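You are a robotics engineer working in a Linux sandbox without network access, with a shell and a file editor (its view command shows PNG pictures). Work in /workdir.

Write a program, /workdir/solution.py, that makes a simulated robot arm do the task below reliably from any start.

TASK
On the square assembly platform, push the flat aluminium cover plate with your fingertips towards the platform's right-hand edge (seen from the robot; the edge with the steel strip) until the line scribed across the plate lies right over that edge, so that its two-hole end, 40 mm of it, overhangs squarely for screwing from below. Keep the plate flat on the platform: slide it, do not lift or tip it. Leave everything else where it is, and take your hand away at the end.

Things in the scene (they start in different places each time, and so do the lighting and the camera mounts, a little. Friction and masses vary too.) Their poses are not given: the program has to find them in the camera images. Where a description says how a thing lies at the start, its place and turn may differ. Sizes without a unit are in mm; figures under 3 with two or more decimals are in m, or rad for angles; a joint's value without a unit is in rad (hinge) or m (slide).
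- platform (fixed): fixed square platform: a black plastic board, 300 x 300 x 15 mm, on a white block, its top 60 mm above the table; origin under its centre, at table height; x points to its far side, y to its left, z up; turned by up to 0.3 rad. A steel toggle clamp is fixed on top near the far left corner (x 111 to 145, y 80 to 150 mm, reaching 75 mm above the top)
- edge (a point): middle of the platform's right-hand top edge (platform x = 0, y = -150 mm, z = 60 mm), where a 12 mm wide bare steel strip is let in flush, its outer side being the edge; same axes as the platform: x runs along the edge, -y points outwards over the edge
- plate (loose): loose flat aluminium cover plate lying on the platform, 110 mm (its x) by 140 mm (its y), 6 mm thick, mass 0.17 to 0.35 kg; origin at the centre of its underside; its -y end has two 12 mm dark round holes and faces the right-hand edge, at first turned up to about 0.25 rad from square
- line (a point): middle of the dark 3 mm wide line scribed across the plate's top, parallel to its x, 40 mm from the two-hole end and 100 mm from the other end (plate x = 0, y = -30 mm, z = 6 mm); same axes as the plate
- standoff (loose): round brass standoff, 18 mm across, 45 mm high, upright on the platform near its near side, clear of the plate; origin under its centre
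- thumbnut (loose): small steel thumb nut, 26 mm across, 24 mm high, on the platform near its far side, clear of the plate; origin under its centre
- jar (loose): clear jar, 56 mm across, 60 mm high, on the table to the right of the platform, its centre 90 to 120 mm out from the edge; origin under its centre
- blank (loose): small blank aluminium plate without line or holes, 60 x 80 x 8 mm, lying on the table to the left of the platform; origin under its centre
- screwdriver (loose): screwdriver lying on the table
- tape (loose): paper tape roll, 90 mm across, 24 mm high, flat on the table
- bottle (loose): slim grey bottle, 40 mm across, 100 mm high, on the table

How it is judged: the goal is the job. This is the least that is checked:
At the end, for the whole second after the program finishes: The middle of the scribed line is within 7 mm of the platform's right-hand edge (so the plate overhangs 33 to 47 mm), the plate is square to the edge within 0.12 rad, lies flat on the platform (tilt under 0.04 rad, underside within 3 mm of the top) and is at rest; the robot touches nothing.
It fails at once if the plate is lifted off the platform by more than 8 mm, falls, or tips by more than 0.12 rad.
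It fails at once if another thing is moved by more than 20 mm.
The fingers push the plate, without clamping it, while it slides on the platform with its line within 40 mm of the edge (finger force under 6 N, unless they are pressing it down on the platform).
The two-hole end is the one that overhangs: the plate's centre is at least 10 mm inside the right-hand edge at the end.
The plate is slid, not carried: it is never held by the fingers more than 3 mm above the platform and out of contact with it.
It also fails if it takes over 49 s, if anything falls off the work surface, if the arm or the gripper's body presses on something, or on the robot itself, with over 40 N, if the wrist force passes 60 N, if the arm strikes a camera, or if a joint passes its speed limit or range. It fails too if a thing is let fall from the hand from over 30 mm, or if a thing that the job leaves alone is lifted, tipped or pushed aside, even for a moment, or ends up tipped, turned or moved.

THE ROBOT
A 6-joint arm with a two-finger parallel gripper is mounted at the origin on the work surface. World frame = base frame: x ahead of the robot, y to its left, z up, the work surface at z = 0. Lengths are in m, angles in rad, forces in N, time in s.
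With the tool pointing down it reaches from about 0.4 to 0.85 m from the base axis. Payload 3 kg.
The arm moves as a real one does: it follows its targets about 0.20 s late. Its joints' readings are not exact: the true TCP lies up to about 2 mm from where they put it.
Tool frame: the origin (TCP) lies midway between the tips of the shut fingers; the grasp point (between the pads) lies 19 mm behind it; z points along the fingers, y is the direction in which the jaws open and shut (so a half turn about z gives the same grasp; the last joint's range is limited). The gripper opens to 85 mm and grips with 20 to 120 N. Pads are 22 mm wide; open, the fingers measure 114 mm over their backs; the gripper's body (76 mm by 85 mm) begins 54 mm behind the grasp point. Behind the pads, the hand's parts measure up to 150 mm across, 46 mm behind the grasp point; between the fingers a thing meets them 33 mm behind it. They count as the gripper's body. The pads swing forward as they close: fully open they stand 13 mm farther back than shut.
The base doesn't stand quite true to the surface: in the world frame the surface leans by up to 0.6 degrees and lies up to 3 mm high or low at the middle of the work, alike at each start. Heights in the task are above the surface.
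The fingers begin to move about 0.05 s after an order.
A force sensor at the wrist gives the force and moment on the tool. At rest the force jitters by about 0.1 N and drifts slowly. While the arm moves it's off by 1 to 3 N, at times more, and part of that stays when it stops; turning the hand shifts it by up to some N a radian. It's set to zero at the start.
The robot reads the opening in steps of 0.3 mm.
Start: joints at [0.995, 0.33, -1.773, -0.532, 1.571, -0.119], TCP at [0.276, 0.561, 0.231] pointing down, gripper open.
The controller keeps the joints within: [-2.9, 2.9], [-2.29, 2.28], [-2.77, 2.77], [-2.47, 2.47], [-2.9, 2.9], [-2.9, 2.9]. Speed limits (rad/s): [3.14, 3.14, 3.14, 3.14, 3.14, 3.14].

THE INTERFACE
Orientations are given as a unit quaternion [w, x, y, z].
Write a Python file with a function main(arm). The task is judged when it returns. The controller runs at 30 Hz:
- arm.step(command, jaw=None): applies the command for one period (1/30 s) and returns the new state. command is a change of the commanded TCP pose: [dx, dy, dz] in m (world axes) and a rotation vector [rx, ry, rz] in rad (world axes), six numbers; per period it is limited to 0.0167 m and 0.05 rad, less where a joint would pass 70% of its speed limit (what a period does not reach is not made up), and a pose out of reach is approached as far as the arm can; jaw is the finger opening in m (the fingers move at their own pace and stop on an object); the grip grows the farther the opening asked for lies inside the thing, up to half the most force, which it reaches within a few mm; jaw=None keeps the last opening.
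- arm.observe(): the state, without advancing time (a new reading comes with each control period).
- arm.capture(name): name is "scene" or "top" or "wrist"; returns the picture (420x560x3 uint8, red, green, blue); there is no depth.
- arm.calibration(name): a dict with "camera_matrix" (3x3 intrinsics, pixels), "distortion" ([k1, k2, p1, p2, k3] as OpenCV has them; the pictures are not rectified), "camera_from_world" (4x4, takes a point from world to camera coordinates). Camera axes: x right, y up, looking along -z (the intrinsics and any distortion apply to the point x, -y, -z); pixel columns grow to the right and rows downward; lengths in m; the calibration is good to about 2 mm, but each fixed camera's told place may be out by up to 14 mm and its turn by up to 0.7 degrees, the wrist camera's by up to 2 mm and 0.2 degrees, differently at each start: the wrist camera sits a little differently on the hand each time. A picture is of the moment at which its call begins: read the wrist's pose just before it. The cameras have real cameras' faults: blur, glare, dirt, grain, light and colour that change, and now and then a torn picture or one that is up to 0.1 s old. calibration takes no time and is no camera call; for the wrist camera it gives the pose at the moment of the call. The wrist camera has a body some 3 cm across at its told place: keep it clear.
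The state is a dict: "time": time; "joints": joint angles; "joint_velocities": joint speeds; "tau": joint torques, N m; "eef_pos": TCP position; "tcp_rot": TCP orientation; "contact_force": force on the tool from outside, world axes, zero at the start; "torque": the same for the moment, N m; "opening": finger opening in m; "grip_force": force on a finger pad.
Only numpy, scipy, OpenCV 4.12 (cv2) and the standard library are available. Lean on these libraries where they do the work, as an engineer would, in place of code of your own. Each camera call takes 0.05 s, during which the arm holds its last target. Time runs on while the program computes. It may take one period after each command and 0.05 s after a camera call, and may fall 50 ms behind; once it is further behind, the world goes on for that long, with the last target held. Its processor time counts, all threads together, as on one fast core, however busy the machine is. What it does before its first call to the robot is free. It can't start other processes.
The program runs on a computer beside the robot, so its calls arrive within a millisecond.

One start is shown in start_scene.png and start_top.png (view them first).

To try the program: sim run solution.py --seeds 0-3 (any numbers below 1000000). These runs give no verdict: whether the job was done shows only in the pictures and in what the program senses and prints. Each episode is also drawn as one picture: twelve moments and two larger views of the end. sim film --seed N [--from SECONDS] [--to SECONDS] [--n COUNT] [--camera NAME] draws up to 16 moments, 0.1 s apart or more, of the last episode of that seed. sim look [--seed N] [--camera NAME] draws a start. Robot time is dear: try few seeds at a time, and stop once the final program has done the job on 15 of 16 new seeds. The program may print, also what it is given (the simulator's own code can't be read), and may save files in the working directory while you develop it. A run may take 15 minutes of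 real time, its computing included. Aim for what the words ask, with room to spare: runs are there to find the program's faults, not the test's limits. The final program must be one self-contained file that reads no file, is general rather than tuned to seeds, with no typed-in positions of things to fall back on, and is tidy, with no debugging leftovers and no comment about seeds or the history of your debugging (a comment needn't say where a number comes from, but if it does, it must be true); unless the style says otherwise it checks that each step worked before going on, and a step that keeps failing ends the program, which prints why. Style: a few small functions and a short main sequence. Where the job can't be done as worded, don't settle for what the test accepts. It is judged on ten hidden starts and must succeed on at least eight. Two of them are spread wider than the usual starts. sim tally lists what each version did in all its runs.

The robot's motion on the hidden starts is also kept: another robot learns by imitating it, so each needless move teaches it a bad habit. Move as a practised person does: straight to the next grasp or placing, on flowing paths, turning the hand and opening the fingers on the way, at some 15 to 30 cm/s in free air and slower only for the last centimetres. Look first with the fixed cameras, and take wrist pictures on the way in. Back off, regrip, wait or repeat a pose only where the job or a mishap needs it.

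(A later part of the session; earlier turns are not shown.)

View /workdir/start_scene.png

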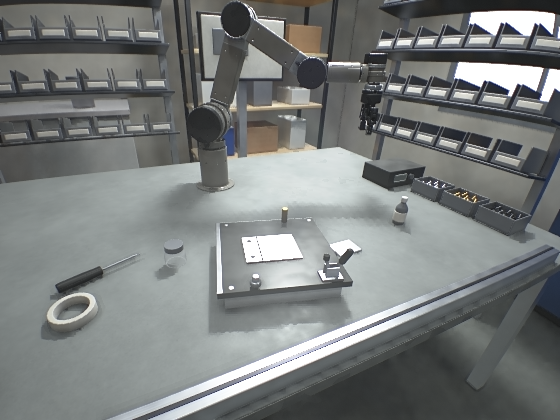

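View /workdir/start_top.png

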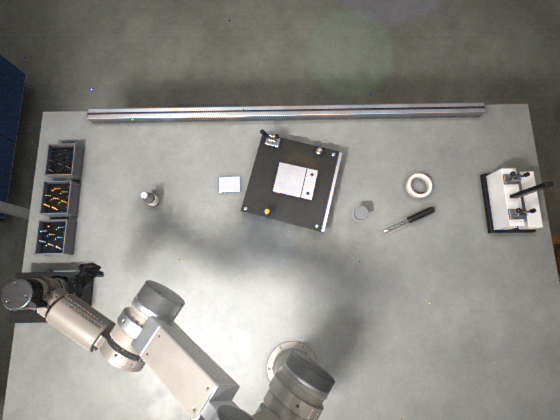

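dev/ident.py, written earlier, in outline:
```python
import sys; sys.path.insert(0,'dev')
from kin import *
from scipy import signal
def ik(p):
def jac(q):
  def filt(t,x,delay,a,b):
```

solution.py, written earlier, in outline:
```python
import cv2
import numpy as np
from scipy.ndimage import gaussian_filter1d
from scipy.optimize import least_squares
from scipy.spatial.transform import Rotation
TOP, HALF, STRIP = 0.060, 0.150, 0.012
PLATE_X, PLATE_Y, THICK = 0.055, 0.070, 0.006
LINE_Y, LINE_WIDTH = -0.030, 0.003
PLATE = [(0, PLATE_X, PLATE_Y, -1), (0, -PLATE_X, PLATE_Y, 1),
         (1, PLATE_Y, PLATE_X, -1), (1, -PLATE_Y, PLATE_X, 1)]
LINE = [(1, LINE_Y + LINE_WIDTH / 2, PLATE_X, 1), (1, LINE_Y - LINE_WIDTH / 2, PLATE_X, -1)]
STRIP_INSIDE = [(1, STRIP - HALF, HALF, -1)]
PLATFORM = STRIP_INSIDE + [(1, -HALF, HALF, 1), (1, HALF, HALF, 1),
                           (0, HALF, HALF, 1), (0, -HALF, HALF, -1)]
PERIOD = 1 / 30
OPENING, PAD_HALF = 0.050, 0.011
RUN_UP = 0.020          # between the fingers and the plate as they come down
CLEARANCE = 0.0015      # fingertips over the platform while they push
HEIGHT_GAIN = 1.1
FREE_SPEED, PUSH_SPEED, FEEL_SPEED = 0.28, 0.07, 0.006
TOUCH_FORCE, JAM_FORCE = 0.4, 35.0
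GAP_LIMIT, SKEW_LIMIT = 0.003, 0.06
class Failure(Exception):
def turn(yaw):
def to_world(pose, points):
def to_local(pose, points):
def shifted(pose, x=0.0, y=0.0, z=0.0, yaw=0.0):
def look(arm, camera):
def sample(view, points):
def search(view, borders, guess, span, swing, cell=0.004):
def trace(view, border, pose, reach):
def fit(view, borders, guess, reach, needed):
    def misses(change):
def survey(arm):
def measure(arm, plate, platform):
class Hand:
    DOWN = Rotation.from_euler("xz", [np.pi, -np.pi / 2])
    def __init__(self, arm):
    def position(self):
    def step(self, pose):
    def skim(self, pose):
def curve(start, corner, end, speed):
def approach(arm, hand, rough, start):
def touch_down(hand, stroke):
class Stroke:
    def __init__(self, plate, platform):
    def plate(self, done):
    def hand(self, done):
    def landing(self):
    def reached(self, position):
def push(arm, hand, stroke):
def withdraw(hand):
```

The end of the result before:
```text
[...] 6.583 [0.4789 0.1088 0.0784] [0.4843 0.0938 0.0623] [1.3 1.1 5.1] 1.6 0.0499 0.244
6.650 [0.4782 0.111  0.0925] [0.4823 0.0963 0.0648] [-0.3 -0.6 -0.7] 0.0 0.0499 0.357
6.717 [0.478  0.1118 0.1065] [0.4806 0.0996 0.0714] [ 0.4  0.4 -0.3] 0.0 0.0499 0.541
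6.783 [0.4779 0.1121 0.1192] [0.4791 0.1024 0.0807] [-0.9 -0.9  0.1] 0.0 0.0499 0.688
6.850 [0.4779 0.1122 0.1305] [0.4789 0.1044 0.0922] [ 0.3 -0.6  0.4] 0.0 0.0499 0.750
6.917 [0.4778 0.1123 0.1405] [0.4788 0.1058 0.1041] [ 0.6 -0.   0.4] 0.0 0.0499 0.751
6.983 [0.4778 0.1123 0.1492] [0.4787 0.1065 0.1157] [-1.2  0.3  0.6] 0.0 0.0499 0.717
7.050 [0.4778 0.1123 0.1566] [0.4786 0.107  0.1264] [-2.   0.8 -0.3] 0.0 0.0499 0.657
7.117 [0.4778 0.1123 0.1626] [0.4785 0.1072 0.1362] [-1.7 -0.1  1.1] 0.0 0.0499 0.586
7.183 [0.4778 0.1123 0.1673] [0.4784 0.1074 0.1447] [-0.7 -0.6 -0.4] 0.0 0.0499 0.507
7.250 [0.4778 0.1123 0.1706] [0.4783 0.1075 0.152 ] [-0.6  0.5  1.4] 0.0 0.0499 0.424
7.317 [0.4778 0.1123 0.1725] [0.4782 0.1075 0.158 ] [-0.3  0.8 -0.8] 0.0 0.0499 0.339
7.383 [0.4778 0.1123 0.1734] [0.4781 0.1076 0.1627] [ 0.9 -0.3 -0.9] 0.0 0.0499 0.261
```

```bash
cd /workdir; python - <<'E'
import glob,pickle,cv2,numpy as np
fs=sorted(glob.glob('dev/logs/*.pkl'))
o=[]
for f in (fs[-1],fs[-5],fs[-6],fs[-7]):
    st,p=pickle.load(open(f,'rb')); w=[x for x in p if x[0]=='wrist'][-2]
    im=(255*(w[3][190:310,180:400,::-1]/255)**.7).astype(np.uint8)
    o.append(cv2.resize(im,None,fx=4,fy=4,interpolation=cv2.INTER_CUBIC))
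cv2.imwrite('dev/m.png',np.vstack([np.hstack(o[:2]),np.hstack(o[2:])]))
E
ls pics | tail -5; sim film --seed 126 --from 4.5 --to 6 --n 4 --camera wrist
```

View /workdir/dev/m.png

```text
look_3.png
look_4.png
look_5.png
look_6.png
look_7.png
picture: /workdir/pics/part_0_126.png
```

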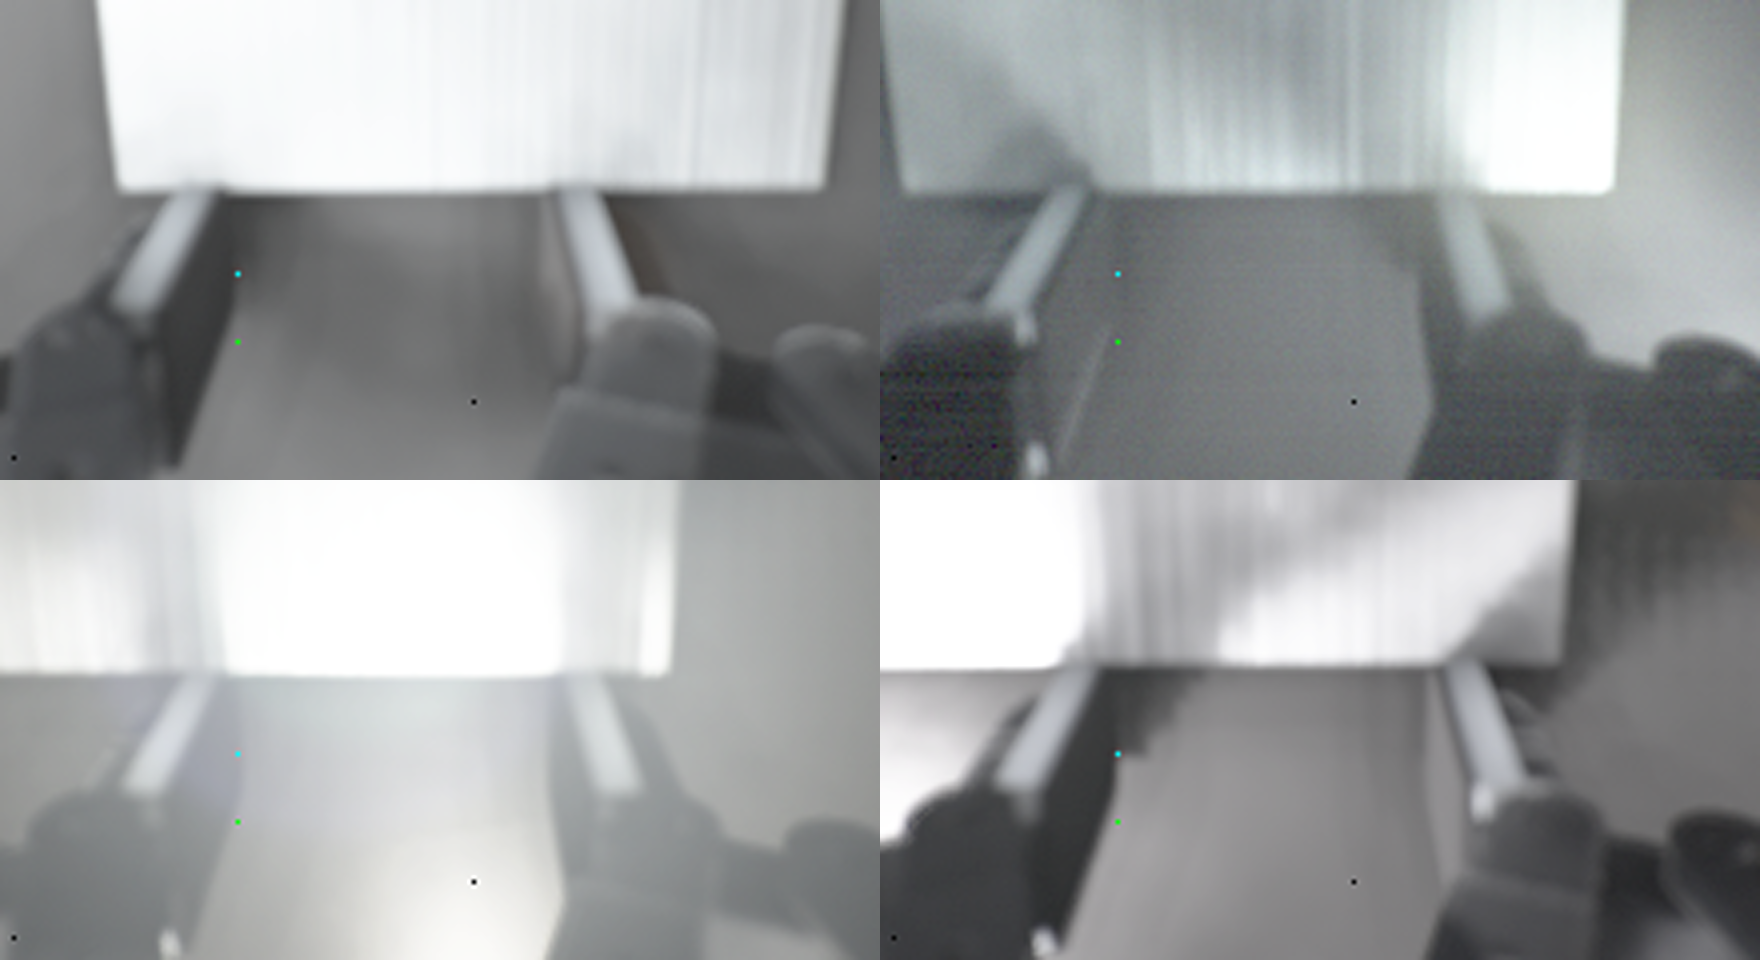

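```bash
cd /workdir; python - <<'E'
import sys; sys.path.insert(0,'dev'); sys.path.insert(0,'.')
from ident import *
fs=sorted(glob.glob('dev/logs/*.pkl'))
for f,a,b,n in ((fs[-2],3.8,5.5,2),(fs[-7],3.95,4.6,1),(fs[-1],4.5,6.4,3)):
  st,pics=pickle.load(open(f,'rb')); print(f)
  cmd=pics[0][1]['eef_pos']+np.cumsum([c[:3] for c,s in st],0)
  for (c,s),p in list(zip(st,cmd))[::n]:
    if a<s['time']<b: print('%.2f'%s['time'],((s['eef_pos']-p)*1e3).round(1),((ik(p)+[.0007,-.0004,.0018,.0024]-s['joints'][:4])*1e3).round(1),s['tau'][:4].round(1),s['contact_force'].round(1))
E
```

```bash
cd /workdir; cat > dev/edge.py <<'E'
import sys,glob,pickle; sys.path.insert(0,'.')
from solution import *
import solution
np.set_printoptions(precision=1,suppress=True,linewidth=200)
class A:
    def __init__(s,p): s.p=p
    def calibration(s,n): return s.p[2]
    def capture(s,n): return s.p[3]
out=[]
for f in sorted(glob.glob('dev/logs/*.pkl')):
    st,pics=pickle.load(open(f,'rb'))
    if len(pics)<9: continue
    rough,pf=survey(A(pics[0])); v=look(A(pics[3]),'w'); pl=fit(v,PLATE+LINE,search(v,PLATE,rough,.036,.08),.008,36); pf[:2]+=pl[:2]-rough[:2]; S=Stroke(pl,pf)
    print(f); row=[]
    for p in pics[4:-2]:
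        v=look(A(p),'w'); r=S.reached(p[1]['eef_pos']); m=measure(A(p),S.plate(r),pf)
        pts=to_local(pf,trace(v,STRIP_INSIDE[0],pf,.01)); ln=to_local(S.plate(r),trace(v,LINE[0],S.plate(r),.008))
        print(' togo %.1f'%((S.length-r)*1e3), 'goal-prior %.1f'%((r+m[0]-S.length)*1e3) if m else None,(pts[:,1]+.138)*1e3,(pts[:,0]*1e2).round(),'line %.1f'%(np.median(ln[:,1])*1e3+28.5))
        row.append(p[3][:100,:,::-1])
    out.append(np.hstack(row[:3]+[row[0]*0]*(3-len(row))))
cv2.imwrite('dev/m.png',np.vstack(out))
E
python dev/edge.py
```

View /workdir/dev/m.png

```text
dev/logs/1799218044497.pkl
3.83 [0.4 0.3 2. ] [ 0.1  7.5  0.7 -5.9] [ 15.5  -2.1  -5.6 -13.4] [ 0.3 -0.1  0. ]
3.89 [-3.4 -0.4 -3.2] [  1.2 -12.3  14.5  28.6] [ 14.7   2.1  -6.2 -12.2] [-10.2   0.4  16.3]
3.96 [-3.4 -0.3 -3.2] [  0.8 -12.9  14.5  29.5] [ 15.1 -27.6   7.4  -2.7] [-12.6  -0.4  19.4]
4.03 [-3.5 -0.4 -3.4] [  0.4 -12.7  14.4  28.4] [ 15.8 -51.1  20.7   6.7] [-6.5 -1.  30.5]
4.09 [-3.6 -0.4 -3.5] [  0.3 -11.2  13.   23.1] [ 16.5 -50.3  20.    5.6] [ 0.1 -2.3 18.4]
4.16 [-3.6 -0.3 -3.5] [ 0.3 -9.5 11.4 17.7] [ 16.5 -52.5  21.    4.5] [ 1.  -1.6 12. ]
4.22 [-3.6 -0.3 -3.4] [ 0.3 -8.3 10.4 14.4] [ 16.7 -54.4  21.6   4. ] [ 1.9 -2.1  7.5]
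4.29 [-3.6 -0.3 -3.4] [ 0.2 -7.6  9.9 12.4] [ 16.6 -55.3  22.    3.7] [ 2.2 -1.8  5.6]
4.36 [-3.6 -0.3 -3.4] [ 0.2 -7.3  9.6 11.4] [ 16.6 -55.5  22.3   3.7] [ 2.2 -1.9  5. ]
4.42 [-3.6 -0.3 -3.4] [ 0.2 -7.1  9.5 10.9] [ 16.7 -55.7  22.4   3.6] [ 1.9 -2.   5.1]
4.49 [-3.6 -0.3 -3.4] [ 0.2 -7.   9.4 10.6] [ 16.7 -55.7  22.5   3.5] [ 1.8 -1.8  4.9]
4.56 [-3.6 -0.3 -3.4] [ 0.2 -6.9  9.4 10.5] [ 16.7 -55.7  22.5   3.6] [ 1.7 -1.9  5. ]
4.62 [-3.6 -0.3 -3.4] [ 0.2 -6.9  9.3 10.5] [ 16.7 -55.7  22.5   3.6] [ 1.5 -2.   5. ]
4.69 [-3.6 -0.3 -3.4] [ 0.2 -6.9  9.3 10.5] [ 16.7 -55.7  22.6   3.6] [ 1.5 -1.9  5.1]
4.76 [-3.6 -0.3 -3.4] [ 0.2 -6.9  9.3 10.5] [ 16.7 -55.7  22.6   3.6] [ 1.6 -1.7  5.2]
4.83 [-3.6 -0.3 -3.4] [ 0.2 -6.9  9.3 10.5] [ 16.7 -55.7  22.6   3.6] [ 1.4 -2.1  5.1]
4.89 [-3.6 -0.3 -3.4] [ 0.2 -6.9  9.3 10.5] [ 16.7 -55.7  22.6   3.6] [ 1.4 -2.   5.1]
4.96 [-3.6 -0.3 -3.4] [ 0.2 -6.9  9.3 10.5] [ 16.8 -55.7  22.6   3.6] [ 1.3 -2.1  5. ]
5.03 [-3.6 -0.3 -3.4] [ 0.2 -6.9  9.3 10.5] [ 16.7 -55.7  22.6   3.6] [ 1.4 -2.   5.2]
5.09 [-3.6 -0.3 -3.4] [ 0.2 -6.9  9.3 10.5] [ 16.7 -55.8  22.6   3.5] [ 1.6 -1.8  5.3]
5.16 [-3.6 -0.3 -3.4] [ 0.2 -6.9  9.3 10.5] [ 16.7 -55.7  22.6   3.6] [ 1.3 -1.8  5.1]
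5.22 [-3.6 -0.3 -3.4] [ 0.2 -6.9  9.3 10.5] [ 16.7 -55.7  22.6   3.6] [ 1.5 -2.   5.3]
5.29 [-3.6 -0.3 -3.4] [ 0.2 -6.9  9.3 10.5] [ 16.7 -55.7  22.6   3.6] [ 1.2 -1.9  5.3]
5.36 [-3.6 -0.3 -3.4] [ 0.2 -6.9  9.3 10.5] [ 16.7 -55.7  22.6   3.5] [ 1.3 -1.9  5. ]
5.42 [-3.2 -1.8 -4.5] [  3.4 -12.1   8.9  15.3] [ 17.3 -57.1  22.6   3.8] [ 1.3 -1.9  5.3]
5.49 [-2.1 -5.5 -7.6] [ 11.4 -25.1   8.2  27.2] [ 17.3 -62.3  23.9   3.9] [ 2.1 -0.4  0.8]
dev/logs/1799217951177.pkl
3.97 [0.3 0.1 1.8] [ 0.2  4.4  0.4 -4.1] [ 15.5 -11.8  -0.8 -13.4] [-0.5 -0.1  0.1]
4.00 [0.4 0.1 2. ] [ 0.1  4.6  0.4 -3.8] [ 15.5  -8.7  -1.  -12.7] [-5.5 -1.5  8.4]
4.03 [ 0.4  0.1 -3.8] [  0.1 -11.9   1.   13.7] [ 15.3  -7.   -1.1 -12.7] [-10.1  -2.4  13.7]
4.07 [ 0.5  0.1 -3.8] [  0.  -12.1   1.   14.1] [ 15.3 -15.1  -1.  -11.6] [-12.5  -2.7  14.8]
4.10 [ 0.5  0.1 -3.8] [ -0.  -12.1   1.   14.1] [ 15.3 -35.7  -0.6  -8.1] [-12.7  -2.5  14.9]
4.13 [ 0.5  0.1 -3.8] [ -0.  -12.1   1.   14.1] [ 15.3 -51.   -0.3  -4.6] [-12.5  -2.7  15. ]
4.17 [ 0.5  0.1 -3.8] [ -0.  -12.1   1.   14.1] [ 15.4 -62.1  -0.1  -1.4] [-12.5  -2.7  15.1]
4.20 [ 0.5  0.1 -3.8] [ -0.  -12.1   1.   14.1] [ 15.4 -70.4   0.1   1.3] [-12.3  -2.9  15. ]
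4.23 [ 0.6  0.1 -3.6] [ -0.  -11.8   0.9  14.1] [ 15.3 -70.8   0.3   3.4] [ 0.8  0.2 -0.2]
4.27 [ 0.5  0.1 -3.4] [ -0.  -10.9   0.9  13. ] [ 15.4 -70.8   0.4   2.7] [ 0.3 -0.  -0.2]
4.30 [ 0.3  0.1 -3.3] [-0.  -9.9  0.9 10.9] [ 15.4 -72.5   0.6   2.3] [-0.2 -0.3 -0.4]
4.33 [ 0.   0.1 -3.2] [-0.  -9.   0.9  8.9] [ 15.3 -72.    0.8   1.9] [-0.9 -0.8 -1.1]
4.37 [-0.1  0.  -2.7] [-0.  -7.4  0.9  6.9] [ 15.3 -71.5   1.    1.9] [-0.6 -0.8 -0.4]
4.40 [-0.1  0.2 -2. ] [-0.3 -5.4  0.8  4.6] [ 15.3 -71.    1.2   2. ] [-0.5 -0.6 -0.2]
4.43 [-0.1  0.5 -1.2] [-0.9 -3.1  0.6  2.3] [ 15.2 -70.4   1.3   1.9] [-0.9 -0.6 -0. ]
4.47 [-0.1  1.  -0.4] [-1.8 -1.1  0.2  0.2] [ 14.6 -70.1   1.3   2. ] [-0.6 -0.3  0. ]
4.50 [-0.1  1.7  0.3] [-2.9  0.4 -0.2 -1.5] [ 13.3 -69.9   1.1   1.9] [-0.9 -0.4 -0.2]
4.53 [-0.1  2.5  0.7] [-4.3  1.3 -0.6 -2.7] [ 11.3 -69.9   0.7   1.7] [-1.  -0.5 -0.1]
4.57 [-0.2  3.5  1. ] [-6.   1.7 -1.2 -3.5] [  8.4 -69.6  -0.    1. ] [-0.7 -0.4 -0. ]
dev/logs/1799218045587.pkl
4.55 [-8.8 11.7  0.4] [-27.7   7.1  15.2   6.2] [-16.8 -40.6  10.1  -8.5] [-0.5  2.4  1.2]
4.65 [-11.4  11.3   0.7] [-27.3  10.2  25.   13.8] [-16.9 -20.4  28.9  -1.8] [-1.4  0.8 -0.8]
4.75 [-10.1  11.7   5.1] [-27.2  21.9  25.9   9.9] [-17.3   1.7  25.8   2.7] [-0.4  0.8  0.9]
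4.85 [-9.1 12.1  4.5] [-27.4  18.2  23.6  11.9] [-18.3   1.7  23.4   4.1] [-2.5  2.9 13.1]
4.95 [-7.2 12.8  3.8] [-27.9  12.1  19.6  16.4] [-19.2   3.2  21.4   5.8] [-2.6  4.8 18.5]
5.05 [-5.2 13.   3.7] [-27.6   9.7  14.2  13.7] [-19.3   3.4  21.1   5.7] [-2.6  5.6 18.7]
5.15 [-3.1 11.7  3.7] [-24.6   8.3   8.9   9.8] [-18.9   3.   21.    5.4] [-1.9  5.1 16.9]
5.25 [-1.7  9.8  3.8] [-20.3   7.5   6.1   7.7] [-18.6   2.8  21.2   5.4] [-1.9  4.8 16.1]
5.45 [0.4 4.6 3.7] [-9.3  6.7  3.4  5.7] [-17.9   2.7  21.3   5.4] [-1.6  4.1 17.6]
5.55 [0.4 4.7 3.7] [-9.5  6.7  3.4  5.7] [-18.6   2.7  21.4   5.4] [-1.4  4.3 17.2]
5.65 [0.6 4.3 3.7] [-8.7  6.7  3.3  5.6] [-18.5   2.7  21.4   5.3] [-1.6  4.7 16.8]
5.80 [1.  3.  3.7] [-5.9  6.6  2.9  5.3] [-18.2   2.6  21.4   5.3] [-2.2  5.  17.1]
5.90 [1.  2.8 3.7] [-5.6  6.5  2.8  5.3] [-18.4   2.6  21.4   5.3] [-1.7  5.  16.5]
6.00 [1.1 2.5 3.7] [-4.9  6.5  2.7  5.2] [-18.3   2.6  21.5   5.3] [-1.2  5.  15.9]
6.10 [1.4 1.6 3.7] [-3.1  6.4  2.4  5. ] [-18.2   2.6  21.5   5.3] [-1.6  5.6 16.2]
6.20 [1.6 0.9 3.7] [-1.6  6.3  2.2  4.9] [-18.1   2.5  21.5   5.3] [-1.3  5.4 16.2]
6.35 [ 1.9 -0.   3.4] [0.3 4.8 1.9 6.1] [-18.2   2.5  21.5   5.3] [-1.5  5.5 16.1]
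```

```text
dev/logs/1799217739210.pkl
 togo 20.5 goal-prior 0.4 [-2.3 -2.  -2.   6.   6.   6.   6.   5.7 -1.7 -1.3 -1. ] [-10.  -8.  -6.  -3.  -1.   1.   3.   6.   8.  10.  13.] line -0.5
 togo 13.3 goal-prior 0.2 [ 1.3  0.   0.3  0.3 -1.3 -1.3 -1.3 -1.3 -1.3  0.7  1.   1.3] [-13. -10.  -8.  -6.  -3.  -1.   1.   3.   6.   8.  10.  13.] line -0.5
 togo 6.6 goal-prior 2.6 [-1.7 -1.3 -1.  -1.  -7.7 -7.3 -7.3 -7.3 -7.7 -0.7 -0.3  0. ] [-13. -10.  -8.  -6.  -3.  -1.   1.   3.   6.   8.  10.  13.] line 0.0
 togo 0.1 goal-prior -0.6 [-0.3  0.3  0.3  0.7  0.7  1.   1.3] [-13. -10.  -8.  -6.   8.  10.  13.] line -0.5
dev/logs/1799217950541.pkl
 togo 20.7 goal-prior -2.5 [-2.7 -2.7 -2.3  4.7  4.7  4.7  4.7  4.7  4.7 -0.3  0.   0.7] [-13. -10.  -8.  -6.  -3.  -1.   1.   3.   6.   8.  10.  13.] line -1.1
 togo 15.0 goal-prior 0.3 [-2.7 -2.7 -2.3 -1.3 -1.  -1.  -1.  -1.  -1.  -0.3  0.   0.3] [-13. -10.  -8.  -6.  -3.  -1.   1.   3.   6.   8.  10.  13.] line -1.1
 togo 6.9 None [-2.7 -2.7 -2.3 -9.  -9.  -9.  -9.  -9.  -9.  -0.3  0.   0.3] [-13. -10.  -8.  -6.  -3.  -1.   1.   3.   6.   8.  10.  13.] line -1.1
 togo 0.6 goal-prior 0.4 [-2.7 -2.3 -2.3 -2.3 -0.7 -0.3  0.   0.3] [-13. -10.  -8.  -6.   6.   8.  10.  13.] line -1.1
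dev/logs/1799217951177.pkl
 togo 20.3 goal-prior 1.5 [-4.  -4.3 -4.3  3.7  3.7  3.7  3.7  3.7 -4.3 -4.7 -4.7] [-13. -10.  -8.  -6.  -3.  -1.   1.   3.   6.   8.  10.] line -1.6
 togo 12.3 goal-prior 0.1 [ 0.3  0.   0.  -4.3 -4.3 -4.3 -4.3 -4.3 -0.3 -0.7 -0.7] [-13. -10.  -8.  -6.  -3.  -1.   1.   3.   6.   8.  10.] line -1.6
 togo 6.8 goal-prior 0.2 [ 0.3  0.3  0.  -9.3 -9.3 -9.3 -9.3 -9.3 -0.3 -0.3 -0.7] [-13. -10.  -8.  -6.  -3.  -1.   1.   3.   6.   8.  10.] line -1.6
 togo 0.2 goal-prior -1.4 [ 0.7  0.3  0.3 -0.3  0.  -0.3 -0.3] [-13. -10.  -8.   3.   6.   8.  10.] line -1.6
Traceback (most recent call last):
  File "/workdir/dev/edge.py", line 13, in <module>
    rough,pf=survey(A(pics[0])); v=look(A(pics[3]),'w'); pl=fit(v,PLATE+LINE,search(v,PLATE,rough,.036,.08),.008,36); pf[:2]+=pl[:2]-rough[:2]; S=Stroke(pl,pf)
                                                                                                                              ~~^^^^
TypeError: 'NoneType' object is not subscriptable
```

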